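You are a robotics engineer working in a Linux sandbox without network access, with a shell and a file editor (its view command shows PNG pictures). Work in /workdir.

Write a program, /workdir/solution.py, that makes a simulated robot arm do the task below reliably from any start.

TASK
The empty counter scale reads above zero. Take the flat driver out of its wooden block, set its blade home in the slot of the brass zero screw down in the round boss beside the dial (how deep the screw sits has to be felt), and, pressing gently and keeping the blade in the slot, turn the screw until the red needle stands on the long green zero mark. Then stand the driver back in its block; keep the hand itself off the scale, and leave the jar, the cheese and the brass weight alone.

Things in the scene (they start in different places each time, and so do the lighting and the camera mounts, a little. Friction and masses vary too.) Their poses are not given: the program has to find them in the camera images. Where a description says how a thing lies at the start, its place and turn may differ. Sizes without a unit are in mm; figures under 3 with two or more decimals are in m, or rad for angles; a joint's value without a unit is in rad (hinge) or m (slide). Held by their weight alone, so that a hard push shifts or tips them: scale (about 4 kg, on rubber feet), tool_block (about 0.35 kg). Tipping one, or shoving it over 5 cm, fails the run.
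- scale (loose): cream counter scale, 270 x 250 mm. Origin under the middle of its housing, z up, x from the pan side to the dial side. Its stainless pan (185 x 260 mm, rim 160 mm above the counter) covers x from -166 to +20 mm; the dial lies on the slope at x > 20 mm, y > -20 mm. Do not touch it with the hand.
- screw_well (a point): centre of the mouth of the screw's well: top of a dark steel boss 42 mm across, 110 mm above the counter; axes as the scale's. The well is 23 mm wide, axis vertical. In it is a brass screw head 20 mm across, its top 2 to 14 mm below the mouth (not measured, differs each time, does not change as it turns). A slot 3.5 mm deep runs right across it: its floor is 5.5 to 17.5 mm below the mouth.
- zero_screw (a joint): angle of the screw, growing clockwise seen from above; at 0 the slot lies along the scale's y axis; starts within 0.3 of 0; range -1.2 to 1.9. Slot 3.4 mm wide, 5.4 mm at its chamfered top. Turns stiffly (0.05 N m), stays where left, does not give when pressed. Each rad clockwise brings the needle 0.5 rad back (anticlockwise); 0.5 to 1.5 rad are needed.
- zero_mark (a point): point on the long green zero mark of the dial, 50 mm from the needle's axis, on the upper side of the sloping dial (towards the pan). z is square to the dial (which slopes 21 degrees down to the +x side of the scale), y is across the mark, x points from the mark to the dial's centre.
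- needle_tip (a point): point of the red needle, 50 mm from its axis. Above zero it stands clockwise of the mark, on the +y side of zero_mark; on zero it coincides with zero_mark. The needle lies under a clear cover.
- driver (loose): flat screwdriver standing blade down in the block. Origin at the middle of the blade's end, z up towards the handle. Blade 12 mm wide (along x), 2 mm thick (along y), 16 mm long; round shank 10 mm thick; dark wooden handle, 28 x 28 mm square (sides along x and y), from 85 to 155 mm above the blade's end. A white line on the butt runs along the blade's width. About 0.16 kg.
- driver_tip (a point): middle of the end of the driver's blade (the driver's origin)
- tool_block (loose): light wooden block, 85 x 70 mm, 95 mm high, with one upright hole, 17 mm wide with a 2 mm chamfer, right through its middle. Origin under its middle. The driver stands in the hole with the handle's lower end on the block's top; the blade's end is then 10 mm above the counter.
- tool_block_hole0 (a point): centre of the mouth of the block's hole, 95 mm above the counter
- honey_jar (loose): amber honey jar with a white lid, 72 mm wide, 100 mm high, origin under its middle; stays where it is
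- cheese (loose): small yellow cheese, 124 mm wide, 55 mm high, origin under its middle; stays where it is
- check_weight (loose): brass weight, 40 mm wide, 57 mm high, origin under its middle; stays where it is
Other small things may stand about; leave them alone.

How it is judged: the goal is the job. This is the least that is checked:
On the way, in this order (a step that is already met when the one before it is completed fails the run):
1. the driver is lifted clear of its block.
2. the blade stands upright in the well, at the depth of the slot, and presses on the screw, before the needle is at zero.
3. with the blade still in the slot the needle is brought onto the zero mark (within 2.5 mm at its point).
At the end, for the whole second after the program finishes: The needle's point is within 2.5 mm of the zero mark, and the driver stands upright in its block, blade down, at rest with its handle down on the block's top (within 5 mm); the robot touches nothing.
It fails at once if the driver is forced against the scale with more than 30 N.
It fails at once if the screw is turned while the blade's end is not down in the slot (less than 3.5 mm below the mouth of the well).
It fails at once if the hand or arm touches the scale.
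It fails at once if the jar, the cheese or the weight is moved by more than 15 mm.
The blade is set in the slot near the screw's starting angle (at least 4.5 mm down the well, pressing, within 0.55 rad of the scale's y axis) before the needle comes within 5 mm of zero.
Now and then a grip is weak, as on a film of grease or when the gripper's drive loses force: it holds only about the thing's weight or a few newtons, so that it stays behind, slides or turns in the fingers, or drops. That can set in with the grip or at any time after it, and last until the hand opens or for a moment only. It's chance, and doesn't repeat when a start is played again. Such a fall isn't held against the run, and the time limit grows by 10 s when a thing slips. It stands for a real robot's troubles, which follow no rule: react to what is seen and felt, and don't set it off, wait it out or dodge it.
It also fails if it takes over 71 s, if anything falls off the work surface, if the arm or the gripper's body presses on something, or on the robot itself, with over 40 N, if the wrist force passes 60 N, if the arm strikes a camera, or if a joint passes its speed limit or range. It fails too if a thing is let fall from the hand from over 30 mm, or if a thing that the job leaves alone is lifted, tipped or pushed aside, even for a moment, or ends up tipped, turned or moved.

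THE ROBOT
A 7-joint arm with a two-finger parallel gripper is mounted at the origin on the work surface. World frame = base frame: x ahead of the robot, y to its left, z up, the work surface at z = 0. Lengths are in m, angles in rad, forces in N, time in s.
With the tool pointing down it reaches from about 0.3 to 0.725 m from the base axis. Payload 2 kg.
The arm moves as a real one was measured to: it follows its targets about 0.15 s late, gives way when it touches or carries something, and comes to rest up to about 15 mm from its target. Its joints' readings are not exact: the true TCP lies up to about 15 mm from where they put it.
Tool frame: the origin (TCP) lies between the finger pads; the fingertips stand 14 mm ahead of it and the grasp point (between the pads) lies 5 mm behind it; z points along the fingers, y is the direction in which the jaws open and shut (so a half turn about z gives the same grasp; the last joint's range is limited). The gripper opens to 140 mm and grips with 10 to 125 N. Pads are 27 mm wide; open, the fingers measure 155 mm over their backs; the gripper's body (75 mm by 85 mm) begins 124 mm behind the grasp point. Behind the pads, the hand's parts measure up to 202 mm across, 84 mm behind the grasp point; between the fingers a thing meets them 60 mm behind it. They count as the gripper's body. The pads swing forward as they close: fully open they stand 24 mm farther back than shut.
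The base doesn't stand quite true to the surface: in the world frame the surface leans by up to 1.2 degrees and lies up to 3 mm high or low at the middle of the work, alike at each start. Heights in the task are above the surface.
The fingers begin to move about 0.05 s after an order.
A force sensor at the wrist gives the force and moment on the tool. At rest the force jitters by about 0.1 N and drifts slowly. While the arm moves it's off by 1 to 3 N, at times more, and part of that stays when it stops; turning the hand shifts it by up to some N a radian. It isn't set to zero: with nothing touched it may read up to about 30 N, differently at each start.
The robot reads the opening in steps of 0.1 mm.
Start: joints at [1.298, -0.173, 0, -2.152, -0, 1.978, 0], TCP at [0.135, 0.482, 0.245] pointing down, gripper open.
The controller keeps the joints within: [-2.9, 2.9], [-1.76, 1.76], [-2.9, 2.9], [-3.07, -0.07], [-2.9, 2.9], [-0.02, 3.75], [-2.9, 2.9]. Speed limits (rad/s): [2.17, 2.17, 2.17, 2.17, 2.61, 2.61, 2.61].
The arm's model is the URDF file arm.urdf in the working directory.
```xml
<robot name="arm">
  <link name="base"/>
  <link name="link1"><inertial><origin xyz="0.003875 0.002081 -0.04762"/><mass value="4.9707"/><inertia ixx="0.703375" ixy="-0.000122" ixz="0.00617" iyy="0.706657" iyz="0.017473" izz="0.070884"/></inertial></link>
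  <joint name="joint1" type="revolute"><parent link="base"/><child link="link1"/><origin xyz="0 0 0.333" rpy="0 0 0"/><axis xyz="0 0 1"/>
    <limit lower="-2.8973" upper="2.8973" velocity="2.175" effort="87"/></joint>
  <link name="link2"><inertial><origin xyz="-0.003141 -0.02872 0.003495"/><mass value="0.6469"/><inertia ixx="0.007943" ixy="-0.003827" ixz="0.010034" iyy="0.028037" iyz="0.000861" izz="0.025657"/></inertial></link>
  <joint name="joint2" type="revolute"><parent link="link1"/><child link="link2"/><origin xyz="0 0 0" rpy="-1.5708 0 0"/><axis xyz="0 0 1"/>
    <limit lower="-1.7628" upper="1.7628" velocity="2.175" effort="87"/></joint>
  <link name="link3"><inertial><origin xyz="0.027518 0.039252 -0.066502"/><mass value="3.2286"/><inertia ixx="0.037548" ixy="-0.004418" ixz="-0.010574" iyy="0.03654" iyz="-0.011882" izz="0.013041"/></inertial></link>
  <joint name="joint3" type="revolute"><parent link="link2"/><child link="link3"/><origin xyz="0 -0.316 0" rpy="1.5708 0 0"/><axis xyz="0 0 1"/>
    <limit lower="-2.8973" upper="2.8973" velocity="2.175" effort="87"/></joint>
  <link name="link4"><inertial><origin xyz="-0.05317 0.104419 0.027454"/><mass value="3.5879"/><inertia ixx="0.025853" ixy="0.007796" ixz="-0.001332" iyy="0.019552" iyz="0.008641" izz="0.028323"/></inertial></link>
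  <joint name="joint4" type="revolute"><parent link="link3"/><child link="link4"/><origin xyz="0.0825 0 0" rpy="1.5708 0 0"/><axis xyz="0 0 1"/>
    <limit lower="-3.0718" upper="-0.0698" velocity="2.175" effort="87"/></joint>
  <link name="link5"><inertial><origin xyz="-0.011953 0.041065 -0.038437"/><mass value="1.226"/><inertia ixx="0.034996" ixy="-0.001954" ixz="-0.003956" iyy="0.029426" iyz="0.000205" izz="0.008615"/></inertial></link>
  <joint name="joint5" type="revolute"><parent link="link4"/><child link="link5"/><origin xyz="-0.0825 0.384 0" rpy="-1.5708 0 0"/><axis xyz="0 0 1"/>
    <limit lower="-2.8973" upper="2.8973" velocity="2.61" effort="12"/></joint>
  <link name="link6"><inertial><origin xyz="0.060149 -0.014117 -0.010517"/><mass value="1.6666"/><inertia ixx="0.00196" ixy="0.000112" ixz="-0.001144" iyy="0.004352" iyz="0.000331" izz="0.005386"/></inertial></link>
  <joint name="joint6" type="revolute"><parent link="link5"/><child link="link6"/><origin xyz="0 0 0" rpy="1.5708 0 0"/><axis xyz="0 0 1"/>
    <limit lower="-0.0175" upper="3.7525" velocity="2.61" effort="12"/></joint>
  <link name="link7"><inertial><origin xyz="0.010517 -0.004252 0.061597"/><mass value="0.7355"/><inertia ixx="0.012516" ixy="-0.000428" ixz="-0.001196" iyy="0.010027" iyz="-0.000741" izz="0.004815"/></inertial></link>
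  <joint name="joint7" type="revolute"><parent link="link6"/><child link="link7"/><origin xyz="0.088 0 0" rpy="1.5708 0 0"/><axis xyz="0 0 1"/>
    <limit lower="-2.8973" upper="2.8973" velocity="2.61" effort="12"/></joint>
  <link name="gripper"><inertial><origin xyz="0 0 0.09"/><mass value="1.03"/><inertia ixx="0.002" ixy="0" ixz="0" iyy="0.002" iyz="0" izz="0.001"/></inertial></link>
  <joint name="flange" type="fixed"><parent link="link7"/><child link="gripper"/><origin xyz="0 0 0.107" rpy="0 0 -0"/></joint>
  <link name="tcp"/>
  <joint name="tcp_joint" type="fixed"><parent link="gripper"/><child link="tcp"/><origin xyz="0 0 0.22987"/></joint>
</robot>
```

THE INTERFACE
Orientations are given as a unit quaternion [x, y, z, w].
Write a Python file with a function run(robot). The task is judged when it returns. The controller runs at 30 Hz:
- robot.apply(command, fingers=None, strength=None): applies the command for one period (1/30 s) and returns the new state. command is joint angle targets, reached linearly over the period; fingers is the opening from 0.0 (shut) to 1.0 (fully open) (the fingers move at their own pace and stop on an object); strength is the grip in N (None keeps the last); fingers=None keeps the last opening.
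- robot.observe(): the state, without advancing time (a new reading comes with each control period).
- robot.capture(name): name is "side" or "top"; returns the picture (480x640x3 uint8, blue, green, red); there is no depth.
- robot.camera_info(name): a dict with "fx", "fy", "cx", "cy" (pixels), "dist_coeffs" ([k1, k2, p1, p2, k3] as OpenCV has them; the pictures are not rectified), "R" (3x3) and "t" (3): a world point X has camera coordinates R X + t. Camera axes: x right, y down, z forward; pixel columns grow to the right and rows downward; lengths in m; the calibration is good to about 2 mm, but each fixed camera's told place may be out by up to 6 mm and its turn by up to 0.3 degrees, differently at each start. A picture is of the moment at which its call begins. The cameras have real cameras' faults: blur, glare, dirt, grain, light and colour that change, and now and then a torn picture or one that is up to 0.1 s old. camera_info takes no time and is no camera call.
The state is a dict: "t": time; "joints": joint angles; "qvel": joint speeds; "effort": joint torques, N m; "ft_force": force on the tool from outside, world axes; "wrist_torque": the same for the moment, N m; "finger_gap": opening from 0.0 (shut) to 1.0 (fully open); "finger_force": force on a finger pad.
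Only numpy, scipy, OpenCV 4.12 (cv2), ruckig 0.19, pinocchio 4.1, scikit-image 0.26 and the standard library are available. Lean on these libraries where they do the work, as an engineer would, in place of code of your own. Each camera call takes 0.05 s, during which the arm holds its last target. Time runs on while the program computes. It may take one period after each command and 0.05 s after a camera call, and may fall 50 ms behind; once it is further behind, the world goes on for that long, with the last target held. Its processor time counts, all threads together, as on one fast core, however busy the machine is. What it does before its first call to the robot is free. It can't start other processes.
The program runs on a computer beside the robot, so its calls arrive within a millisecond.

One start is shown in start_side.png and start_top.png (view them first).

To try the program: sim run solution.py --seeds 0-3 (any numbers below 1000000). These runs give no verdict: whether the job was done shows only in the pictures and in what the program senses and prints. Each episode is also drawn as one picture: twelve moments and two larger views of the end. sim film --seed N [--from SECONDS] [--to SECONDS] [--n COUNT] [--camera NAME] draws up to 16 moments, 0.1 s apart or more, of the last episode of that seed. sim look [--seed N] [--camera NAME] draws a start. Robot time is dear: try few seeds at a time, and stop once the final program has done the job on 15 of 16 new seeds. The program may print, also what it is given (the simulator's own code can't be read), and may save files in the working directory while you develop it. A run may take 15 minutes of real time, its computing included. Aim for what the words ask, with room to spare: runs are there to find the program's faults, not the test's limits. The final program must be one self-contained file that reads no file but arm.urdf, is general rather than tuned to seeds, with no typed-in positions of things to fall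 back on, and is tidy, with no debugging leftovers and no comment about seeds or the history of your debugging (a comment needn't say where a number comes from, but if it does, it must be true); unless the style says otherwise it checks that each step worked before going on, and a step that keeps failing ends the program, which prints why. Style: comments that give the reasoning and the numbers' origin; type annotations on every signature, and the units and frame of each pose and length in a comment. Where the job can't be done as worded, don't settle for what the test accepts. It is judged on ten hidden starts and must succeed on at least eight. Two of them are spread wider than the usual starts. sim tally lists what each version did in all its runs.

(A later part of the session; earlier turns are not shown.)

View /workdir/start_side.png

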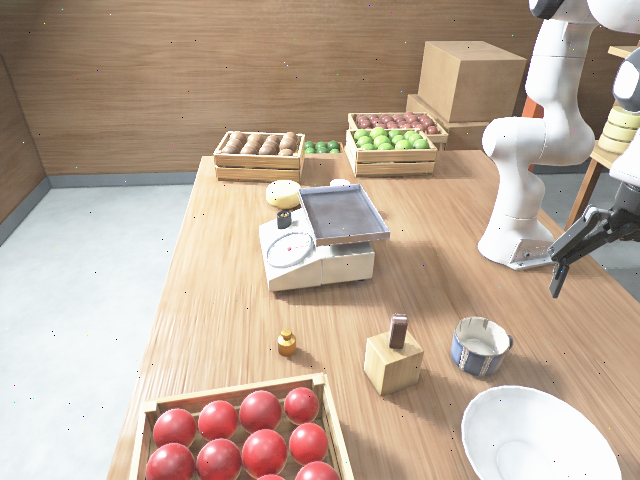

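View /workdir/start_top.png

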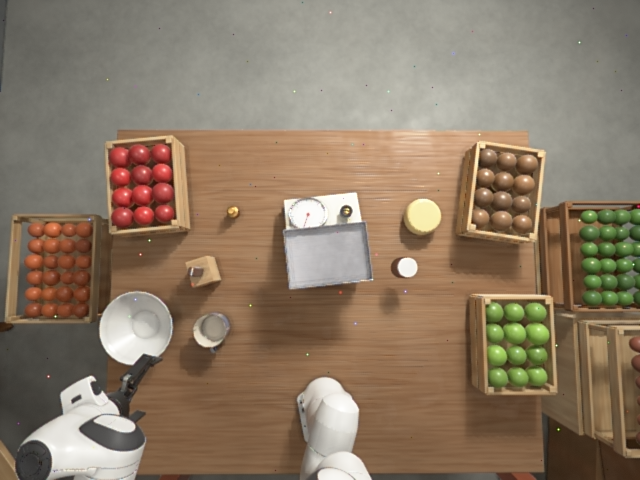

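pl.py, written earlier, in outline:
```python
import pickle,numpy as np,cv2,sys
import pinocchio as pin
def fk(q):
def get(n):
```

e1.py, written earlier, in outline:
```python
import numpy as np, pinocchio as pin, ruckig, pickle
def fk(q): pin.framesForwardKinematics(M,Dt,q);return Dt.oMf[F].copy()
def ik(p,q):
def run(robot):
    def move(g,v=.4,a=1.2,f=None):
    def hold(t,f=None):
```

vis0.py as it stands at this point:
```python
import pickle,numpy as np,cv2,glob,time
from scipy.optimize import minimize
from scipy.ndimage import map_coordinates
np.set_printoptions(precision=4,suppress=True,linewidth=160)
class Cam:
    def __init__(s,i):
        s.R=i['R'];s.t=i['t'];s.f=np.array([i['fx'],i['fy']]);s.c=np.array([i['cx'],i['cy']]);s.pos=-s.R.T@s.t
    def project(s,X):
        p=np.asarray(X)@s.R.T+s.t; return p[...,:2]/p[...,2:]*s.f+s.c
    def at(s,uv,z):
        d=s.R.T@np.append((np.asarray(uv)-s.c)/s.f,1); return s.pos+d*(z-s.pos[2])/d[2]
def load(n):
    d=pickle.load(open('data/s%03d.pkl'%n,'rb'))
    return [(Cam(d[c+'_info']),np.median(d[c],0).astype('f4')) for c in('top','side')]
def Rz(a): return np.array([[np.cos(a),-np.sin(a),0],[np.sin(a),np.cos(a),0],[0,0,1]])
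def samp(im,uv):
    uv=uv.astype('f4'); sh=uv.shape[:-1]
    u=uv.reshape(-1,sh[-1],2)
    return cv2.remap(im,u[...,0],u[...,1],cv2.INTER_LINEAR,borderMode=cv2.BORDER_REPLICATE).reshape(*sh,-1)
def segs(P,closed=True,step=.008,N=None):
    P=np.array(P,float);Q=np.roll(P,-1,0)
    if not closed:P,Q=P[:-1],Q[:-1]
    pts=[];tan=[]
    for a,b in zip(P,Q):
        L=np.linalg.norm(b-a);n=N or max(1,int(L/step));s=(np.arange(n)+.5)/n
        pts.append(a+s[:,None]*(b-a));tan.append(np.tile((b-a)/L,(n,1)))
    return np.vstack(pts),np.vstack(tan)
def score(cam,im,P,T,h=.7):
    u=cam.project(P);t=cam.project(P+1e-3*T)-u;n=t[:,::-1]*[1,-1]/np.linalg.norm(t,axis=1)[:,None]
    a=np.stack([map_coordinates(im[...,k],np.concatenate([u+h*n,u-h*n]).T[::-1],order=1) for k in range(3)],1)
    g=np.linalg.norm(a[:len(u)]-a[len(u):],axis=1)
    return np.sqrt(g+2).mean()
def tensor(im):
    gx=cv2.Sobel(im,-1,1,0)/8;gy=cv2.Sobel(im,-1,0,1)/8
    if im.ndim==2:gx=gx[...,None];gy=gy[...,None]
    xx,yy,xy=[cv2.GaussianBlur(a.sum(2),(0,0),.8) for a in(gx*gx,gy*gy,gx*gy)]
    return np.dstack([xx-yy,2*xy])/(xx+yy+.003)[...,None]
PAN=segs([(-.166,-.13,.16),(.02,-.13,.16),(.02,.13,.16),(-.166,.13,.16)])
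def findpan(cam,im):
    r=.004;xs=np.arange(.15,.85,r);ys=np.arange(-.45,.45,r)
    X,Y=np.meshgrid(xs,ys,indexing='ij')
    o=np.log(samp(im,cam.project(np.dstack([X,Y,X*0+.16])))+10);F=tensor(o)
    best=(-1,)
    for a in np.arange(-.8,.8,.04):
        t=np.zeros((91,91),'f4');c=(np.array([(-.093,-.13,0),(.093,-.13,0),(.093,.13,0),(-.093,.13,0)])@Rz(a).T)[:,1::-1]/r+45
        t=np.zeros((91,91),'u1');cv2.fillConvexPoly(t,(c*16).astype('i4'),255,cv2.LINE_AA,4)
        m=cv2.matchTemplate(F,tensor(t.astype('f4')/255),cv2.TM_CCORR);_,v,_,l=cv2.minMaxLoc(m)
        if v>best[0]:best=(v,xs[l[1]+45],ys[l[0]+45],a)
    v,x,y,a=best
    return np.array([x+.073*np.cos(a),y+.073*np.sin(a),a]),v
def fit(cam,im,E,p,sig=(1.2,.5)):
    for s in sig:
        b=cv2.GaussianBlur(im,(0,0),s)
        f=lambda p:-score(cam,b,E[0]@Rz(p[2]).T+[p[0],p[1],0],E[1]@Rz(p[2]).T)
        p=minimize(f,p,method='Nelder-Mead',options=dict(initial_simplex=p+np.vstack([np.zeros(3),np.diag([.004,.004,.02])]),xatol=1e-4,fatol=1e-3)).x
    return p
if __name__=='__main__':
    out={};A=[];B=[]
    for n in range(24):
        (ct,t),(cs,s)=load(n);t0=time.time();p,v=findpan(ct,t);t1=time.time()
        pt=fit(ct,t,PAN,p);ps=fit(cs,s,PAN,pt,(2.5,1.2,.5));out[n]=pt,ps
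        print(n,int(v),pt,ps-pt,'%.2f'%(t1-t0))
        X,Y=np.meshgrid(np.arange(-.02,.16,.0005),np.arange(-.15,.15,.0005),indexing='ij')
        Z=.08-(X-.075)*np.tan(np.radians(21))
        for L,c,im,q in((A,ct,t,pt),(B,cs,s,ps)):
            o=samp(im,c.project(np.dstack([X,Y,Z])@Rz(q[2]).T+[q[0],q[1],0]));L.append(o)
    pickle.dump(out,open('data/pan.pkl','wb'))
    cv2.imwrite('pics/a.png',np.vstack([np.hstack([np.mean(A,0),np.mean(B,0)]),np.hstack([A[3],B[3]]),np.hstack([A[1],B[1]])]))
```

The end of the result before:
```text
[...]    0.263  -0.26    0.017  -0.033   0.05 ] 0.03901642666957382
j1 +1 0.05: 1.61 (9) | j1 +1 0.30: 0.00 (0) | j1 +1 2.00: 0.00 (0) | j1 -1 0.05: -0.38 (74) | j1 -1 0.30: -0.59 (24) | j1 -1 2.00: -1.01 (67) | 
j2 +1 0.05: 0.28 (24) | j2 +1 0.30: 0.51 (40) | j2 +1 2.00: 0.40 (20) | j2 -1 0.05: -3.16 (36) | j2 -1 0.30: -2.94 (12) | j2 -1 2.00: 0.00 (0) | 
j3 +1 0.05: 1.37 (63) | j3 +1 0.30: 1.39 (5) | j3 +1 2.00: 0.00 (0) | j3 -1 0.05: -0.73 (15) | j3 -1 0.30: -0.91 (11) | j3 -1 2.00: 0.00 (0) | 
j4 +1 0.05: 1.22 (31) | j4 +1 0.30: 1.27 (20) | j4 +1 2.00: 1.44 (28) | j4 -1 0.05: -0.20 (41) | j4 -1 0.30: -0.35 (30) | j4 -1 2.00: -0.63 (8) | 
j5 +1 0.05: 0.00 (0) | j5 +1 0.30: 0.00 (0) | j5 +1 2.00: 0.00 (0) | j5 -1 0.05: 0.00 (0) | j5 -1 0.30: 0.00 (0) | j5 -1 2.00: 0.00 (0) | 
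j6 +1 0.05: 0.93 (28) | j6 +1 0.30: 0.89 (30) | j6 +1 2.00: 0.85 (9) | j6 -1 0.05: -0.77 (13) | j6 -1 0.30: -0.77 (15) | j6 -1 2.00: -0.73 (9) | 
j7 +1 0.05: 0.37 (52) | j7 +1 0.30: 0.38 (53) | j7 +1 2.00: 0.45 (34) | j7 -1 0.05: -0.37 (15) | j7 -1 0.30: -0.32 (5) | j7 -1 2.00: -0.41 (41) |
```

```bash
cd /workdir; export OMP_NUM_THREADS=1 OPENBLAS_NUM_THREADS=1; cat > fake.py <<'E'
import numpy as np, pinocchio as pin
M=pin.buildModelFromUrdf('arm.urdf');Dt=M.createData();G=M.getFrameId('gripper');TC=M.getFrameId('tcp')
KQ=np.array([40,30,50,25,35,25,10.]);DQ=np.array([6,6,5,6,3,2.2,1.1]);KX=np.repeat([750,15.],3);DX=np.repeat([36,2.],3)
class Fake:
    def __init__(s,q,fr=None,bias=None,delay=.047,arm=.15):
        s.q=q.copy();s.v=np.zeros(7);s.t=0;s.ct=[-1,0];s.cq=[q.copy(),q.copy()];s.delay=delay;s.arm=arm
        s.fr=np.array([1,1.7,1.05,.72,.8,.84,.37]) if fr is None else fr;s.b=np.array([.6,-1.4,.3,.5,0,.07,0]) if bias is None else bias;s.f=np.zeros(7);s.floor=-1;s.F=np.zeros(3)
    def observe(s): return dict(t=s.t,joints=s.q.copy(),qvel=s.v.copy(),ft_force=s.F+np.random.randn(3)*.1,wrist_torque=np.zeros(3),finger_gap=0,finger_force=0)
    def apply(s,c,fingers=None,strength=None):
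        s.ct.append(s.t+1/30);s.cq.append(np.array(c));ct=s.ct[-6:];cq=np.array(s.cq[-6:]);h=1/300
        J=pin.computeFrameJacobian(M,Dt,s.q,G,pin.LOCAL_WORLD_ALIGNED);K=np.diag(KQ)+J.T@(KX[:,None]*J);D=np.diag(DQ)+J.T@(DX[:,None]*J)
        H=pin.crba(M,Dt,s.q);H=np.triu(H)+np.triu(H,1).T+s.arm*np.eye(7);Ai=np.linalg.inv(H+h*D)
        Jt=pin.computeFrameJacobian(M,Dt,s.q,TC,pin.LOCAL_WORLD_ALIGNED)[:3]
        for k in range(10):
            s.t+=h;c=np.array([np.interp(s.t-s.delay,ct,cq[:,j]) for j in range(7)])
            pin.framesForwardKinematics(M,Dt,s.q);z=Dt.oMf[TC].translation[2];s.F=np.array([0,0,max(0,(s.floor-z)*3e4-200*(Jt[2]@s.v)*(z<s.floor))])
            v=Ai@(H@s.v+h*(K@(c-s.q)-s.b+s.f+Jt.T@s.F))
            for it in range(6):
                for j in range(7):
                    n=min(max(s.f[j]-v[j]/(h*Ai[j,j]),-s.fr[j]),s.fr[j]);v+=h*Ai[:,j]*(n-s.f[j]);s.f[j]=n
            s.v=v;s.q=s.q+h*v
        return s.observe()
if __name__=='__main__':
    from pl import *
    d,A=get(19)
    for arm,dl in((.1,.047),(.3,.047),(.1,.03)):
        r=Fake(A['joints'][0],arm=arm,delay=dl);n=520;Q=np.array([r.apply(c)['joints'] for c in A['cmd'][:n]]);print(arm,dl,np.round(np.sqrt(((Q-A['joints'][:n])**2).mean(0))*1e3,2))
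E
python3 fake.py
cat > tune.py <<'E'
from fake import *
import ruckig,sys
from pl import fk,plot
from e1 import ik
FR=np.array([1,1.7,1.05,.72,.8,.84,.37]);B0=np.array([.6,-1.4,.3,.5,0,.07,0])
def trial(seed,ff=.85,gi=3,ce=.3,dl=.0004,dead=.0004,lag=2,mff=1,show=False):
    rs=np.random.RandomState(seed);p=np.array([.55,.25,.3,.2]);q=np.array([.4,.2,0,-2.,0,2.2,0]);q=ik(p,ik(p,q))
    r=Fake(q,FR*rs.uniform(.75,1.25,7),B0+FR*rs.uniform(-.4,.4,7));st=r.observe();hist=[q]*5;s=np.zeros(7);ti=B0.copy();E=[];P=[]
    def step(pp):
        nonlocal q,st,s,ti
        q=ik(pp,q);v=(q-hist[-1])*30;a=(q-2*hist[-1]+hist[-2])*900;e=(hist[-lag]+hist[-lag-1])/2-st['joints'];hist.append(q)
        J=pin.computeFrameJacobian(M,Dt,q,G,pin.LOCAL_WORLD_ALIGNED);K=np.diag(KQ)+J.T@(KX[:,None]*J);D=np.diag(DQ)+J.T@(DX[:,None]*J)
        H=pin.crba(M,Dt,q);H=np.triu(H)+np.triu(H,1).T+.1*np.eye(7)
        ed=e-np.clip(e,-dead,dead)
        s=np.clip(s+(v/30+ce*ed)/dl,-1,1)
        if abs(v).max()<.35: ti=ti+gi/30*(K@np.clip(e,-.006,.006))
        st=r.apply(q+np.linalg.solve(K,D@v+mff*H@a+ff*FR*s+ti));E.append(fk(st['joints'])-fk((hist[-lag]+hist[-lag-1])/2))
    def move(g,v=.35,a=1.):
        nonlocal p
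        i=ruckig.InputParameter(4);i.current_position=list(p);i.target_position=list(g);i.max_velocity=[v]*3+[1.5];i.max_acceleration=[a]*3+[4];i.max_jerk=[5]*3+[20];i.synchronization=ruckig.Synchronization.Phase
        tr=ruckig.Trajectory(4);ruckig.Ruckig(4).calculate(i,tr)
        for t in np.arange(1/30,tr.duration+1/30,1/30): p=np.array(tr.at_time(min(t,tr.duration))[0]);step(p)
    out=[]
    def hold(n):
        for i in range(n):step(p)
        out.append(np.linalg.norm(np.array(E[-4:])[:,:3]+.11*np.c_[np.array(E[-4:])[:,4:],np.zeros(4)],axis=1).max())
    move([.6,-.05,.3,1.5]);hold(15);move(p+[0,0,-.05,0]);hold(12);move(p+[.012,.003,0,0]);hold(12);move(p+[-.002,.002,0,0]);hold(12)
    n=len(E);move(p+[0,0,-.025,0],.02);out.append(np.linalg.norm(np.array(E[n:])[:,:2]+.11*np.array(E[n:])[:,4:],axis=1).max());hold(40)
    if show:E=np.array(E);plot(np.arange(len(E))/30,[('e',E[:,:3]*1e3,(-4,4)),('tilt',E[:,3:]*1e3,(-10,10))],H=400)
    return out
if __name__=='__main__':
  from multiprocessing import Pool
  np.set_printoptions(precision=2,suppress=True)
  def f(k):
    o=np.array([trial(s,**k) for s in range(6)])*1e3;return k,o.mean(0),o.max(0)
  ks=[dict(ff=ff,gi=gi,ce=ce,dl=dl) for ff in(.6,.8) for gi in(2,4) for ce,dl in((0,.0004),(.1,.0006),(.3,.0006))]
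  for x in Pool(4).map(f,ks):print(*x)
E
time python3 tune.py
```

```text
0.1 0.047 [4.54 2.36 1.25 3.02 0.   2.3  1.97]
0.3 0.047 [ 4.11  3.14  0.85  6.39  0.05 14.96  3.52]
0.1 0.03 [7.17 4.22 1.2  5.33 0.   3.88 2.43]
{'ff': 0.6, 'gi': 2, 'ce': 0, 'dl': 0.0004} [1.71 1.53 1.52 3.01 5.55 0.37] [3.38 2.74 2.08 3.76 7.16 0.56]
{'ff': 0.6, 'gi': 2, 'ce': 0.1, 'dl': 0.0006} [1.61 1.53 1.45 2.23 4.76 0.36] [3.4  3.49 2.05 3.68 6.58 0.48]
{'ff': 0.6, 'gi': 2, 'ce': 0.3, 'dl': 0.0006} [1.59 1.77 1.93 2.61 4.41 0.53] [3.41 3.57 2.84 4.39 7.13 1.09]
{'ff': 0.6, 'gi': 4, 'ce': 0, 'dl': 0.0004} [1.34 1.66 2.26 1.95 5.96 0.68] [ 2.65  2.77  3.02  4.64 12.56  1.08]
{'ff': 0.6, 'gi': 4, 'ce': 0.1, 'dl': 0.0006} [1.46 1.82 2.07 1.36 4.54 0.44] [2.95 2.92 3.4  1.93 9.68 0.91]
{'ff': 0.6, 'gi': 4, 'ce': 0.3, 'dl': 0.0006} [1.48 1.46 2.38 1.38 5.19 0.64] [2.96 4.05 4.15 2.34 7.45 1.4 ]
{'ff': 0.8, 'gi': 2, 'ce': 0, 'dl': 0.0004} [1.13 1.78 2.3  1.69 3.16 0.36] [1.77 2.36 3.73 2.9  6.88 0.44]
{'ff': 0.8, 'gi': 2, 'ce': 0.1, 'dl': 0.0006} [1.16 1.39 1.4  1.21 2.56 0.22] [1.77 2.94 3.35 1.62 5.13 0.33]
{'ff': 0.8, 'gi': 2, 'ce': 0.3, 'dl': 0.0006} [1.16 1.5  1.36 1.12 2.46 0.27] [1.74 3.48 3.09 1.34 5.17 0.45]
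{'ff': 0.8, 'gi': 4, 'ce': 0, 'dl': 0.0004} [1.15 1.85 3.74 1.91 2.79 0.46] [2.87 3.32 7.91 3.54 4.41 0.86]
{'ff': 0.8, 'gi': 4, 'ce': 0.1, 'dl': 0.0006} [1.25 1.76 1.87 0.93 2.41 0.35] [2.88 2.7  3.19 1.5  5.19 1.  ]
{'ff': 0.8, 'gi': 4, 'ce': 0.3, 'dl': 0.0006} [1.15 1.22 1.65 0.68 2.23 0.39] [2.9  1.84 3.29 1.15 4.19 0.84]

real	0m11.890s
user	0m41.222s
sys	0m0.135s
```

```bash
cd /workdir; export OMP_NUM_THREADS=1 OPENBLAS_NUM_THREADS=1; sed -i 's/mff=1,show=False/mff=1,kp=0,dff=1,show=False/; s/st=r.apply(q+np.linalg.solve(K,D@v/st=r.apply(q+kp*np.clip(e,-.01,.01)+np.linalg.solve(K,dff*D@v/; s/move(p+\[0,0,-.025,0\],.02)/move(p+[0,0,-.025,0],.02,.15)/; s/move(p+\[.012,.003,0,0\])/move(p+[.012,.003,0,0],a=.2)/; s/move(p+\[-.002,.002,0,0\])/move(p+[-.002,.002,0,0],a=.2)/' tune.py
cat > opt.py <<'E'
from tune import *
from multiprocessing import Pool
np.set_printoptions(precision=2,suppress=True)
names=['ff','gi','ce','dl','dead','kp','mff','dff'];x=np.log([.85,3,.3,.0006,.0004,.5,.8,.9]);sg=np.array([.12,.4,.6,.6,.6,.6,.3,.15])
def f(x):
    o=np.array([trial(s,**dict(zip(names,np.exp(x)))) for s in range(6)])*1e3;return np.sqrt((o**2).mean()),o.mean(0),o.max(0)
with Pool(4) as P:
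  for it in range(9):
    X=x+sg*np.random.randn(24,8);R=P.map(f,X);o=np.argsort([r[0] for r in R]);x=X[o[:5]].mean(0);sg*=.9;print(dict(zip(names,np.exp(x).round(5).tolist())),*R[o[0]])
print(f(x));trial(1,show=True,**dict(zip(names,np.exp(x))))
E
time python3 opt.py
```

```text
{'ff': 0.8727, 'gi': 2.16566, 'ce': 0.407, 'dl': 0.00061, 'dead': 0.00037, 'kp': 0.33235, 'mff': 0.71021, 'dff': 0.87516} 1.0583801079074373 [0.87 1.07 0.82 0.71 1.35 0.64] [1.39 1.47 1.35 1.2  2.99 1.43]
{'ff': 0.8906, 'gi': 2.0266, 'ce': 0.23917, 'dl': 0.00043, 'dead': 0.00035, 'kp': 0.3876, 'mff': 0.77923, 'dff': 0.85619} 1.0278557313470875 [0.62 1.29 0.78 0.65 1.3  0.56] [1.09 2.15 1.19 1.23 2.65 1.36]
{'ff': 0.90775, 'gi': 2.48456, 'ce': 0.35191, 'dl': 0.00039, 'dead': 0.00041, 'kp': 0.34854, 'mff': 0.76803, 'dff': 0.8349} 1.0709813158033887 [0.62 1.28 0.95 0.86 1.18 0.63] [0.97 2.23 2.3  1.56 2.32 1.51]
{'ff': 0.89755, 'gi': 2.05857, 'ce': 0.45812, 'dl': 0.00049, 'dead': 0.00041, 'kp': 0.36224, 'mff': 0.79693, 'dff': 0.89494} 0.9509180724758228 [0.63 0.99 0.94 0.68 1.18 0.4 ] [0.94 1.26 1.96 0.95 2.67 1.23]
{'ff': 0.90823, 'gi': 2.2351, 'ce': 0.52529, 'dl': 0.00051, 'dead': 0.00045, 'kp': 0.34074, 'mff': 0.8759, 'dff': 0.88697} 1.0426785952469104 [0.74 0.96 0.97 0.65 1.4  0.51] [1.42 1.72 1.62 1.29 3.02 1.11]
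{'ff': 0.93023, 'gi': 2.09837, 'ce': 0.66185, 'dl': 0.00051, 'dead': 0.00046, 'kp': 0.26573, 'mff': 0.84673, 'dff': 0.84784} 1.0076587546804887 [0.74 0.89 0.91 0.7  1.27 0.72] [1.23 1.41 1.37 1.12 2.91 1.21]
{'ff': 0.91364, 'gi': 2.19055, 'ce': 0.77568, 'dl': 0.00039, 'dead': 0.00045, 'kp': 0.35779, 'mff': 0.81992, 'dff': 0.86732} 0.9325318276188272 [0.48 0.75 0.82 0.51 1.47 0.42] [0.71 1.01 1.   0.91 3.12 1.06]
{'ff': 0.90556, 'gi': 2.01258, 'ce': 0.68537, 'dl': 0.00033, 'dead': 0.00047, 'kp': 0.33792, 'mff': 0.81561, 'dff': 0.82862} 1.02365769257207 [0.96 1.1  0.83 0.66 1.31 0.48] [1.59 1.72 1.4  1.22 2.75 0.96]
{'ff': 0.94462, 'gi': 2.0477, 'ce': 0.79713, 'dl': 0.0003, 'dead': 0.00044, 'kp': 0.37903, 'mff': 0.88272, 'dff': 0.81669} 0.9871373121595272 [0.69 0.94 0.92 0.75 1.2  0.76] [1.33 1.2  1.45 1.5  2.03 1.63]
(np.float64(0.9931568070496318), array([0.65, 0.75, 0.99, 0.7 , 1.24, 0.68]), array([1.55, 1.32, 1.84, 1.55, 2.61, 1.53]))

real	3m45.896s
user	13m48.809s
sys	0m0.196s
```

```bash
cd /workdir; export OMP_NUM_THREADS=1 OPENBLAS_NUM_THREADS=1; cat > p1.py <<'E'
"""Zero a counter scale with a flat screwdriver, then stand the driver back in its block.

Neither the cameras nor the arm know where they are to better than a centimetre, and the slot
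allows a millimetre or two. So the cameras only find things roughly; every fine position is
either felt, or seen as a difference within one picture (the blade against the boss).

Lengths are in m, angles in rad, forces in N, times in s. "World" is the robot's base frame.
A "pose" is [x, y, z, yaw] of an upright thing in the world; yaw is anticlockwise from above.
"""
from __future__ import annotations

from collections import deque
from dataclasses import dataclass
from typing import Any, Callable, Iterator

import cv2
import numpy as np
import pinocchio as pin
import ruckig
from scipy.optimize import least_squares
from scipy.special import expit

Array = np.ndarray
Edges = tuple[Array, Array]  # points on a thing's edges (m) and unit tangents, in its own frame

cv2.setNumThreads(1)  # all threads' time is charged, so more of them gain nothing

UP = np.array([0.0, 0.0, 1.0])

# The scale, in its own frame (m). Heights of pan and well and the slope are from the task;
# the rest was measured by fitting edges in both cameras' pictures of 24 starts.
PAN_X, PAN_HALF_Y, PAN_Z = (-0.166, 0.020), 0.130, (0.140, 0.160)
FRONT_X, FRONT_Z, HOUSING_HALF_Y = 0.135, 0.050, 0.125  # lower edge of the sloping face
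SLOPE = np.radians(21.0)
WELL = np.array([0.0655, -0.077, 0.110])
BOSS_RADIUS, WELL_RADIUS = 0.021, 0.0115
PIVOT = np.array([0.072, 0.048, 0.079])  # where the needle meets its axis
HUB_RADIUS, HUB_RISE = 0.006, 0.0015  # red cap on that axis, and its middle above the needle
GEAR = 0.5  # rad of needle per rad of screw

# The driver, along its own z from the blade's end (m), and its block, all from the task.
BLADE_HALF, BLADE_LENGTH, SHANK_RADIUS = np.array([0.006, 0.001]), 0.016, 0.005
HANDLE_HALF, HANDLE_Z = 0.014, (0.085, 0.155)
BLOCK_HALF, BLOCK_TOP, TIP_AT_REST = np.array([0.0425, 0.035]), 0.095, 0.010
BUTT_Z = TIP_AT_REST + HANDLE_Z[1]


class Failure(Exception):
    """A step has failed for good; the message says why."""


def rot_z(yaw: float) -> Array:
    """Rotation matrix of `yaw` rad about z."""
    c, s = np.cos(yaw), np.sin(yaw)
    return np.array([[c, -s, 0.0], [s, c, 0.0], [0.0, 0.0, 1.0]])


def place(pose: Array, points: Array) -> Array:
    """World positions (m) of `points` given in the frame of a thing at `pose`."""
    return np.asarray(points) @ rot_z(pose[3]).T + pose[:3]


def beyond(value: Array | float, band: float) -> Array:
    """The part of `value` that lies outside +-band."""
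    return value - np.clip(value, -band, band)


# ---------------------------------------------------------------------------------- seeing


class Camera:
    """A fixed pinhole camera, at the place it is said to be."""

    def __init__(self, robot: Any, name: str) -> None:
        info = robot.camera_info(name)
        self.robot, self.name = robot, name
        self.rotation, self.shift = np.asarray(info["R"]), np.asarray(info["t"])
        self.focal = np.array([info["fx"], info["fy"]])
        self.centre = np.array([info["cx"], info["cy"]])
        self.distortion = np.asarray(info["dist_coeffs"], float)
        self.position = -self.rotation.T @ self.shift  # world, m

    def project(self, points: Array) -> Array:
        """Pixels (column, row) of world points (m)."""
        local = np.asarray(points) @ self.rotation.T + self.shift
        return local[..., :2] / local[..., 2:] * self.focal + self.centre

    def rightward(self, point: Array) -> Array:
        """Level world unit vector square to the line of sight to `point` (world, m)."""
        across = np.cross(point - self.position, UP)
        return across / np.linalg.norm(across)

    def picture(self) -> Array:
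        """Median of three frames, which outvotes a torn one, with stuck pixels mended."""
        a, b, c = (self.robot.capture(self.name) for _ in range(3))
        image = np.maximum(np.minimum(a, b), np.minimum(np.maximum(a, b), c))
        ring = np.ones((3, 3), np.uint8)
        ring[1, 1] = 0
        # A stuck pixel stands far out from all eight neighbours; a thin line does not.
        excess = np.maximum(cv2.subtract(image, cv2.dilate(image, ring)),
                            cv2.subtract(cv2.erode(image, ring), image))
        stuck = cv2.bitwise_not(cv2.inRange(excess, (0, 0, 0), (45, 45, 45)))
        cv2.copyTo(cv2.medianBlur(image, 3), stuck, image)
        if self.distortion.any():
            matrix = np.diag([*self.focal, 1.0])
            matrix[:2, 2] = self.centre
            image = cv2.undistort(image, matrix, self.distortion)
        return image.astype(np.float32)


def sample(image: Array, pixels: Array) -> Array:
    """Interpolated colours at an array of pixels of any shape (..., 2)."""
    grid = pixels.astype(np.float32).reshape(-1, *pixels.shape[-2:])
    values = cv2.remap(image, grid, None, cv2.INTER_LINEAR, borderMode=cv2.BORDER_REPLICATE)
    return values.reshape(*pixels.shape[:-1], -1)


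def plan_view(camera: Camera, image: Array, height: float, cell: float) -> tuple[Array, Array]:
    """Log brightness of the level plane at `height` (m) in front of the robot, in cells of
    `cell` m, and the world point of each cell. The log makes contrasts alike in any light."""
    x, y = np.meshgrid(np.arange(0.18, 0.80, cell), np.arange(-0.58, 0.58, cell), indexing="ij")
    points = np.dstack([x, y, np.full_like(x, height)])
    return np.log(sample(image, camera.project(points)) + 8.0), points


def polyline(corners: list[tuple[float, float, float]], count: int) -> Edges:
    """`count` edge points on each straight stretch between `corners` (m)."""
    ends = np.array(corners)
    steps = np.diff(ends, axis=0)
    points = ends[:-1, None] + ((np.arange(count) + 0.5) / count)[:, None] * steps[:, None]
    tangents = steps / np.linalg.norm(steps, axis=1, keepdims=True)
    return points.reshape(-1, 3), np.repeat(tangents, count, axis=0)


def arc(centre: Array, radius: float, start: float, stop: float, count: int) -> Edges:
    """Edge points on a level arc (m, rad)."""
    angle = np.linspace(start, stop, count, endpoint=False)
    cos, sin, zero = np.cos(angle), np.sin(angle), np.zeros(count)
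    return centre + radius * np.c_[cos, sin, zero], np.c_[-sin, cos, zero]


def join(*parts: Edges) -> Edges:
    """Several sets of edges as one."""
    return np.vstack([p[0] for p in parts]), np.vstack([p[1] for p in parts])


def slope_z(x: Array | float) -> Array | float:
    """Height (m) of the scale's sloping face at `x` (m, scale frame)."""
    return FRONT_Z + (FRONT_X - x) * np.tan(SLOPE)


def housing_edges() -> Edges:
    """The pan's rim and the outline of the sloping face, in the scale's frame."""
    (back, front), y, z = np.add(PAN_X, [0.002, -0.002]), PAN_HALF_Y - 0.002, PAN_Z[1]
    pan = [(back, -y, z), (front, -y, z), (front, y, z), (back, y, z), (back, -y, z)]
    y = HOUSING_HALF_Y
    face = [(0.04, -y, slope_z(0.04)), (FRONT_X, -y, FRONT_Z), (FRONT_X, y, FRONT_Z),
            (0.02, y, slope_z(0.02))]
    return join(polyline(pan, 12), polyline(face, 20))


def boss_edges(camera: Camera, scale: Array) -> Edges:
    """Outline of the boss and its well (scale frame) as a camera beside the scale sees them."""
    right = rot_z(-scale[3]) @ camera.rightward(place(scale, WELL))
    heading = np.arctan2(right[1], right[0])
    foot, along = arc(WELL, BOSS_RADIUS, heading + np.pi, heading + 2 * np.pi, 12)
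    foot[:, 2], along[:, 2] = slope_z(foot[:, 0]), -along[:, 0] * np.tan(SLOPE)
    flanks = [WELL + side * BOSS_RADIUS * right for side in (-1, 1)]
    return join(arc(WELL, BOSS_RADIUS, heading, heading + np.pi, 14), (foot, along),
                arc(WELL, WELL_RADIUS, 0.0, 2 * np.pi, 10),
                *(polyline([tuple(p), (p[0], p[1], slope_z(p[0]))], 9) for p in flanks))


def edge_normals(camera: Camera, edges: Edges, pose: Array) -> tuple[Array, Array]:
    """Pixels of the edge points of a thing at `pose`, and unit normals to the edges there."""
    pixels = camera.project(place(pose, edges[0]))
    along = camera.project(place(pose, edges[0] + 1e-3 * edges[1])) - pixels
    return pixels, along[:, ::-1] * [1, -1] / np.linalg.norm(along, axis=1, keepdims=True)


def contrast(image: Array, pixels: Array, normals: Array) -> Array:
    """Size of the colour step across edges at `pixels`."""
    step = sample(image, pixels + 0.7 * normals) - sample(image, pixels - 0.7 * normals)
    return np.linalg.norm(step, axis=-1)


def fit_edges(camera: Camera, image: Array, edges: Edges, pose: Array, reach: float,
              turn: bool = True) -> Array:
    """The pose, at most `reach` m from `pose` and at its height, that lays `edges` on the
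    picture's edges. The yaw is kept unless `turn` is set."""
    _, normals = edge_normals(camera, edges, pose)
    ticks = np.arange(-reach, reach + 1e-6, 0.002)
    shifts = np.array([(x, y, 0.0) for x in ticks for y in ticks])
    pixels = camera.project(place(pose, edges[0]) + shifts[:, None])
    # The root keeps a few very strong edges from outvoting the many.
    pose = pose + np.append(shifts[np.sqrt(contrast(image, pixels, normals)).sum(1).argmax()], 0.0)
    free = np.eye(4)[[0, 1, 3] if turn else [0, 1]]
    for window in (2.0, 1.5, 1.2):  # pixels searched to each side of an edge
        pixels, normals = edge_normals(camera, edges, pose)
        offsets = np.arange(-window, window + 0.01, 0.1)
        best = contrast(image, pixels + offsets[:, None, None] * normals, normals).argmax(0)
        found = (best > 0) & (best < len(offsets) - 1)
        seen = pixels + offsets[best, None] * normals

        def misfit(change: Array) -> Array:
            drawn = camera.project(place(pose + change @ free, edges[0]))
            return ((drawn - seen) * normals).sum(1) * found

        pose = pose + least_squares(misfit, np.zeros(len(free)), loss="soft_l1", f_scale=0.3,
                                    x_scale=0.01, max_nfev=6).x @ free
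    return pose


def edge_directions(image: Array) -> Array:
    """Edge direction as (cos, sin) of twice its angle: blind to the contrast's size and sign."""
    dx, dy = (cv2.Sobel(image, -1, *order, scale=0.125).reshape(*image.shape[:2], -1)
              for order in ((1, 0), (0, 1)))
    xx, yy, xy = (cv2.GaussianBlur(np.einsum("ijk,ijk->ij", a, b), (0, 0), 0.8)
                  for a, b in ((dx, dx), (dy, dy), (dx, dy)))
    return np.dstack([xx - yy, 2 * xy]) / (xx + yy + 0.003)[..., None]


def find_scale(camera: Camera, image: Array) -> Array:
    """Pose of the scale in the overhead camera, found by the rectangle of its pan."""
    cell, half = 0.006, 28
    view, points = plan_view(camera, image, PAN_Z[1], cell)
    directions = edge_directions(view)
    corners = np.array([[-1, -1, 0], [1, -1, 0], [1, 1, 0], [-1, 1, 0]]) * [
        np.ptp(PAN_X) / 2, PAN_HALF_Y, 0.0]
    matches = []
    for yaw in np.arange(-0.9, 0.91, 0.06):  # the dial faces away from the robot
        mask = np.zeros((2 * half + 1, 2 * half + 1), np.uint8)
        outline = (corners @ rot_z(yaw).T)[:, 1::-1] / cell + half
        cv2.fillConvexPoly(mask, np.int32(outline * 16), 255, cv2.LINE_AA, 4)
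        template = edge_directions(mask.astype(np.float32) / 255)
        scores = cv2.matchTemplate(directions, template, cv2.TM_CCORR) / (template ** 2).sum()
        _, score, _, (column, row) = cv2.minMaxLoc(scores)
        matches.append((score, yaw, *points[row + half, column + half, :2]))
    score, yaw, x, y = max(matches)
    if score < 0.25:
        raise Failure("the scale is not to be seen")
    pose = np.array([x - np.mean(PAN_X) * np.cos(yaw), y - np.mean(PAN_X) * np.sin(yaw), 0.0, yaw])
    edges = join(housing_edges(), arc(WELL, BOSS_RADIUS, 0.0, 2 * np.pi, 20))
    return fit_edges(camera, image, edges, fit_edges(camera, image, edges, pose, 0.008), 0.002)


def pixel_grid(image: Array, around: Array, margin: float) -> tuple[Array, Array]:
    """Pixels (n, 2) in the box that holds the pixels `around` with a margin, and their colours."""
    low = np.clip(np.floor(around.min(0) - margin), 0, None).astype(int)
    high = np.minimum(np.ceil(around.max(0) + margin) + 1, image.shape[1::-1]).astype(int)
    rows, columns = np.mgrid[low[1]:high[1], low[0]:high[0]].reshape(2, -1)
    return np.c_[columns, rows], image[rows, columns]


def cover(pixels: Array, corners: Array, blur: float = 0.3) -> Array:
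    """How far (0 to 1) each pixel is covered by the convex hull of `corners` (pixels)."""
    hull = corners[cv2.convexHull(corners.astype(np.float32), returnPoints=False)[:, 0]]
    sides = np.roll(hull, -1, axis=0) - hull
    inward = sides[:, ::-1] * [-1, 1] / np.linalg.norm(sides, axis=1, keepdims=True)
    return expit((pixels @ inward.T - (hull * inward).sum(1)).min(1) / blur)


def unexplained(basis: Array, values: Array) -> tuple[Array, Array]:
    """What is left of `values` after the best mix of the columns of `basis`, and that mix."""
    mix = np.linalg.solve(basis.T @ basis + 1e-6 * np.eye(basis.shape[1]), basis.T @ values)
    return values - basis @ mix, mix


def prism(half_x: float, half_y: float, low: float, high: float) -> Array:
    """Corners (m) of an upright box about the z axis."""
    return np.array([(x, y, z) for x in (-half_x, half_x) for y in (-half_y, half_y)
                     for z in (low, high)])


def score_handle(camera: Camera, image: Array, spot: Array) -> tuple[float, float]:
    """How much the butt of the standing driver seems to be at `spot` (world, m), and its yaw.
    Fruit and crates have glints and dark gaps too, so all of the signs are asked for at once."""
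    def light(points: Array) -> Array:
        return np.log(sample(image, camera.project(points)) + 8.0)

    yaws = np.linspace(-np.pi / 2, np.pi / 2, 16, endpoint=False)
    strips = np.array([(x, y, 0.0) for y in (-0.009, 0.0, 0.009) for x in np.linspace(-0.009, 0.009, 5)])
    butt = light(spot + np.array([strips @ rot_z(yaw).T for yaw in yaws])).reshape(-1, 3, 5, 3).mean(2)
    ridges = butt[:, 1, 0] - butt[:, ::2, 0].max(1)  # white stands out most in blue
    best = ridges.argmax()
    top = light(arc(np.array([*spot[:2], BLOCK_TOP]), 0.028, 0.0, 2 * np.pi, 24)[0])
    # The handle and its shadow take up part of the block's top, so only its lighter part counts.
    wood = top[np.argsort(top[:, 2])[10:]]
    darkness = wood[0, 2] - butt[best, ::2, 2].max()
    whiteness = (butt[best, 1, 0] - butt[best, 1, 2]) - (wood[:, 0] - wood[:, 2]).mean()
    signs = np.clip([ridges[best], darkness, whiteness], 0.0, 0.5)
    return float(np.cbrt(signs.prod()) * np.exp(-5.0 * wood.std(0).max())), float(yaws[best])


def find_driver(camera: Camera, image: Array, scale: Array) -> Array:
    """Pose of the standing driver's tip in the overhead camera, by the white line on its butt."""
    view, points = plan_view(camera, image, BUTT_Z, 0.0025)
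    small, large = np.ones((5, 5), np.uint8), np.ones((21, 21), np.uint8)
    line = cv2.blur(cv2.morphologyEx(view[..., 0].copy(), cv2.MORPH_TOPHAT, small), (3, 3))
    plain = cv2.morphologyEx(view[..., 2].copy(), cv2.MORPH_OPEN, small)
    likely = cv2.GaussianBlur(line * cv2.morphologyEx(plain, cv2.MORPH_BLACKHAT, large), (0, 0), 1.0)
    on_scale = (points - scale[:3]) @ rot_z(scale[3])
    likely[(abs(on_scale[..., :2]) < 0.15).all(-1)] = 0.0
    likely[np.hypot(points[..., 0], points[..., 1]) > 0.76] = 0.0  # out of reach
    peaks = np.argwhere((likely == cv2.dilate(likely, small)) & (likely > 0))
    peaks = peaks[np.argsort(-likely[tuple(peaks.T)])[:40]]
    ranked = sorted(((*score_handle(camera, image, points[r, c]), *points[r, c, :2]) for r, c in peaks), reverse=True)
    DBG.append(ranked[:2])
    score, yaw, x, y = ranked[0]
    if score < 0.05:
        raise Failure("the driver is not to be seen")

    guess = np.array([x, y, BUTT_Z, yaw])
    middle = camera.project(guess[None, :3])
    pixels, colours = pixel_grid(image, middle, 7.0)
    near = np.linalg.norm(pixels - middle, axis=1) < 7.0
    pixels, colours = pixels[near], colours[near]
    free = np.eye(4)[[0, 1, 3]]

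    def misfit(change: Array) -> Array:
        pose = guess + change @ free
        handle, line = (cover(pixels, camera.project(place(pose, box)), 0.45) for box in (
            prism(HANDLE_HALF, HANDLE_HALF, -np.ptp(HANDLE_Z), 0.0), prism(0.013, 0.0025, 0.0, 1e-4)))
        ground = (1 - handle)[:, None] * np.c_[np.ones(len(pixels)), pixels - middle]
        return unexplained(np.c_[ground, handle, line], colours)[0].ravel()

    pose = guess + least_squares(misfit, np.zeros(3), x_scale=[0.001, 0.001, 0.1], diff_step=None, max_nfev=15).x @ free
    pose[2] = TIP_AT_REST
    return pose


def read_needle(camera: Camera, image: Array, scale: Array) -> tuple[float, float]:
    """The needle's angle clockwise of zero and its standard error (rad; inf if it is hidden).
    The pan often hides the green mark, but the mark lies straight up the slope from the pivot,
    so the scale's pose gives its direction."""
    uphill = np.array([-np.cos(SLOPE), 0.0, np.sin(SLOPE)])
    dial = np.array([uphill, [0.0, 1.0, 0.0]])
    normal = np.array([np.sin(SLOPE), 0.0, np.cos(SLOPE)])

    def draw(on_dial: Array, rise: float = 0.0) -> Array:
        return camera.project(place(scale, PIVOT + on_dial @ dial + rise * normal))

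    pivot = draw(np.zeros(2))
    to_pixels = (draw(0.01 * np.eye(2)) - pivot) / 0.01
    pixels, colours = pixel_grid(image, draw(0.046 * np.array([[1, 1], [1, -1], [-1, 1], [-1, -1]])), 0.0)
    on_dial = (pixels - pivot) @ np.linalg.inv(to_pixels)
    pan = prism(np.ptp(PAN_X) / 2, PAN_HALF_Y, *PAN_Z) + [np.mean(PAN_X), 0.0, 0.0]
    hidden = cover(pixels, camera.project(place(scale, pan)), 1.0) > 0.2  # 1.4 pixels to spare
    keep = (np.linalg.norm(on_dial, axis=1) < 0.043) & (on_dial[:, 0] > -0.016) & ~hidden
    if keep.sum() < 40:
        return 0.0, np.inf
    pixels, red = pixels[keep], colours[keep, 2] - colours[keep, 1]
    rim = arc(np.zeros(3), HUB_RADIUS, 0.0, 2 * np.pi, 12)[0][:, :2]
    hub = draw(rim, HUB_RISE)

    def explain(fit: Array) -> tuple[Array, Array]:
        """fit: the pivot's shift in pixels, the needle's angle, the log of the blur in pixels."""
        moved, blur = pixels - fit[:2], np.exp(fit[3])
        along = np.array([np.cos(fit[2]), np.sin(fit[2])]) @ to_pixels
        along /= np.linalg.norm(along)
        ahead, aside = ((moved - pivot) @ np.array([along, [-along[1], along[0]]]).T).T
        cap = cover(moved, hub, 0.6 * blur)
        needle = np.exp(-0.5 * (aside / blur) ** 2) * expit(2 * ahead) * (1 - cap)
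        return unexplained(np.c_[needle, cap, np.ones(len(red))], red)

    def cost(fit: Array) -> float:
        left, mix = explain(fit)
        return float(left @ left) if mix[1] > 0 else np.inf

    spot = np.exp(-0.5 * (np.linalg.norm(pixels[:, None] - pixels, axis=2) / 1.2) ** 2) @ (red - np.median(red))
    shift = pixels[np.where(np.linalg.norm(pixels - pivot, axis=1) < 3.0, spot, -np.inf).argmax()] - pivot
    start = min((np.array([*shift, angle, -0.4]) for angle in np.arange(-0.5, 1.2, 0.08)), key=cost)
    fit = least_squares(lambda f: explain(f)[0], start, x_scale=[1, 1, 0.1, 1], max_nfev=15)
    left, mix = explain(fit.x)
    DBG.append((fit.x, mix, left.std()))
    if min(mix[:2]) < 2 * left.std():
        return 0.0, np.inf
    variance = np.linalg.pinv(fit.jac.T @ fit.jac)[2, 2] * left.var()
    # The fit's errors are not independent from pixel to pixel, and the scale's yaw adds its own.
    return float(fit.x[2]), float(np.hypot(2 * np.sqrt(variance), 0.008))
DBG=[]
E
cat > t1.py <<'E'
import pickle,time,sys
from p1 import *
import p1
np.set_printoptions(precision=4,suppress=True,linewidth=190)
class R:
    def __init__(s,n): s.d=pickle.load(open('data/s%03d.pkl'%n,'rb'));s.i=0
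    def camera_info(s,c): return s.d[c+'_info']
    def capture(s,c): s.i+=1;return s.d[c][s.i%5]
if __name__=='__main__':
  out=[]
  for n in range(24):
    r=R(n);top,side=Camera(r,'top'),Camera(r,'side');T=[time.time()];it,si=top.picture(),side.picture();T.append(time.time())
    sc=find_scale(top,it);T.append(time.time());ss=fit_edges(side,si,join(housing_edges(),boss_edges(side,sc)),sc,.026)
    ss=fit_edges(side,si,join(housing_edges(),boss_edges(side,sc)),ss,.002)
    sb=fit_edges(side,si,boss_edges(side,ss),ss,.002,False);T.append(time.time())
    DBG.clear();d=find_driver(top,it,sc);T.append(time.time());a=read_needle(top,it,sc);b=read_needle(side,si,ss);T.append(time.time())
    print(n,ss-sc,(sb-ss)[:2]*1e3,d[[0,1,3]],'%.2f %.2f'%(DBG[0][0][0],DBG[0][1][0]),np.array(a),np.array(b),'%.3f'%(a[0]-b[0]),DBG[1][0][:2].round(1),DBG[2][0][:2].round(1))
    out.append((sc,ss,d))
  print(np.diff(T));pickle.dump(out,open('data/fit.pkl','wb'))
E
python3 t1.py
```

View /workdir/pics/film_25_19.png

```text
0 [0.0013 0.0135 0.     0.0026] [-0.7172 -1.4073] [ 0.5248 -0.2864  0.3257] 0.32 0.11 [0.6574 0.0185] [0.5975 0.0124] 0.060 [-0.3 -0.2] [ 0.7 -1.2]
1 [ 0.0054 -0.0006  0.     -0.0049] [ 0.0212 -1.9915] [ 0.5372 -0.2935  0.4374] 0.22 0.08 [0.4409 0.0099] [0.3627 0.013 ] 0.078 [0.1 0.2] [ 0.8 -0.9]
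2 [ 0.0032  0.0112  0.     -0.0012] [-0.4942 -2.4281] [ 0.5375 -0.2669 -0.5372] 0.22 0.17 [0.3883 0.0209] [0.3422 0.0228] 0.046 [-0.  -0.5] [ 0.3 -1.2]
3 [ 0.0041  0.0103  0.     -0.0038] [-0.4979 -4.9951] [ 0.591  -0.4005  0.1335] 0.24 0.08 [0.4702 0.0131] [0.4246 0.01  ] 0.046 [-0.2 -0.2] [ 0.3 -1.4]
4 [0.0052 0.0088 0.     0.0036] [-0.1585 -1.3894] [ 0.5147 -0.3588 -0.2659] 0.22 0.07 [0.4886 0.0098] [0.4737 0.0118] 0.015 [ 0.1 -0.4] [ 0.3 -1.2]
5 [0.0036 0.0069 0.     0.0084] [ 0.5812 -3.1978] [ 0.4355  0.2895 -0.164 ] 0.23 0.08 [0.3289 0.0123] [0.2314 0.0296] 0.097 [ 0.1 -0. ] [ 0.7 -1. ]
6 [0.0006 0.0087 0.     0.0047] [-0.4091 -2.591 ] [0.4982 0.3238 0.1508] 0.24 0.12 [0.4348 0.0158] [0.3853 0.0095] 0.050 [-0.1 -0.4] [-0.2 -1.2]
7 [ 0.006   0.0102  0.     -0.0005] [-0.2883 -3.6279] [ 0.5383 -0.3831 -0.2149] 0.21 0.08 [0.5356 0.0107] [0.4549 0.0085] 0.081 [-0.1 -0.1] [ 0.2 -1.4]
8 [-0.0017 -0.0044  0.      0.0159] [-0.0527 -1.463 ] [ 0.4094  0.2626 -0.5874] 0.33 0.12 [0.5979 0.0159] [0.5617 0.0095] 0.036 [ 0.1 -0.6] [-0.8 -0.5]
9 [0.0014 0.02   0.     0.0024] [-0.7697 -1.2926] [0.5623 0.2575 0.7689] 0.34 0.09 [0.4183 0.0147] [0.3511 0.0099] 0.067 [0.1 0.3] [ 1.3 -1.4]
10 [ 0.0081  0.0109  0.     -0.004 ] [-0.3116 -2.7307] [ 0.402  -0.3723  0.2907] 0.24 0.08 [0.6056 0.0472] [0.4655 0.0137] 0.140 [ 0. -0.] [ 0.2 -1.2]
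11 [0.0154 0.0018 0.     0.0085] [-0.4398 -2.1894] [ 0.3353  0.4218 -0.4573] 0.35 0.08 [0.4669 0.0208] [0.3732 0.0157] 0.094 [-0.1 -0.1] [-0. -1.]
12 [ 0.004  -0.0036  0.      0.0161] [ 0.1438 -0.8652] [ 0.4293 -0.3765 -0.6891] 0.21 0.04 [0.4004 0.017 ] [0.3593 0.0119] 0.041 [ 0.2 -0.1] [ 0.1 -0.7]
13 [-0.0067 -0.0039  0.      0.0174] [-0.1489 -1.0322] [ 0.5196 -0.2733 -0.144 ] 0.22 0.08 [0.2302 0.0141] [0.2103 0.0118] 0.020 [ 0.  -0.6] [-0.3 -0.8]
14 [0.008  0.0012 0.     0.0017] [-0.2217 -3.0598] [0.597  0.3799 0.3595] 0.18 0.14 [0.559  0.0101] [0.4696 0.027 ] 0.089 [ 0.1 -0.2] [ 1.4 -1.1]
15 [-0.0001  0.0056  0.      0.0081] [-0.1621 -2.608 ] [0.4147 0.2625 0.1556] 0.33 0.21 [0.3784 0.0231] [0.3356 0.011 ] 0.043 [ 0. -0.] [ 0.1 -1.3]
16 [0.0094 0.0037 0.     0.0223] [-0.0979 -0.7975] [ 0.4998 -0.3857 -0.055 ] 0.24 0.08 [0.6475 0.014 ] [0.5479 0.0086] 0.100 [-0.  -0.1] [ 0.  -0.8]
17 [ 0.0053 -0.0072  0.      0.0111] [-0.2099 -2.6803] [0.3782 0.3475 0.5479] 0.32 0.09 [0.3959 0.0123] [0.3398 0.0137] 0.056 [ 0.1 -0.1] [-0.6 -0.7]
18 [0.0004 0.014  0.     0.015 ] [-0.7209 -2.5193] [0.4849 0.4017 0.486 ] 0.20 0.06 [0.5698 0.0155] [0.5208 0.0222] 0.049 [-0.2  0.2] [ 1.1 -1.4]
19 [ 0.0044 -0.0034  0.      0.0076] [-0.6608 -2.5581] [0.533  0.3281 0.353 ] 0.24 0.13 [0.6297 0.0216] [0.4351 0.019 ] 0.195 [ 0.3 -0.1] [ 0.1 -1.1]
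20 [ 0.0222 -0.0225  0.     -0.0149] [ 1.5915 -8.2517] [0.4895 0.3367 0.6031] 0.23 0.18 [ 0. inf] [0.4923 0.0311] -0.492 [0.4 6.6] [-6.   0.2]
21 [-0.0076  0.0072  0.     -0.0118] [-0.0814 -3.2513] [ 0.4983  0.3087 -0.5474] 0.34 0.13 [0.5432 0.0122] [0.5197 0.0112] 0.023 [-0.2 -0.6] [ 0.7 -1.5]
22 [0.0026 0.0045 0.     0.0049] [ 0.1534 -2.3597] [0.3703 0.3779 0.4376] 0.24 0.20 [0.6026 0.0151] [0.5759 0.0128] 0.027 [-0.1 -0.5] [-0.3 -1. ]
23 [0.003 0.009 0.    0.009] [-0.5117 -2.8793] [ 0.5734 -0.3123  0.2017] 0.22 0.19 [0.7287 0.0165] [0.6776 0.01  ] 0.051 [ 0.1 -0.4] [ 0.3 -1.4]
[0.0062 0.2654 0.0469 0.0629 0.0569]
```

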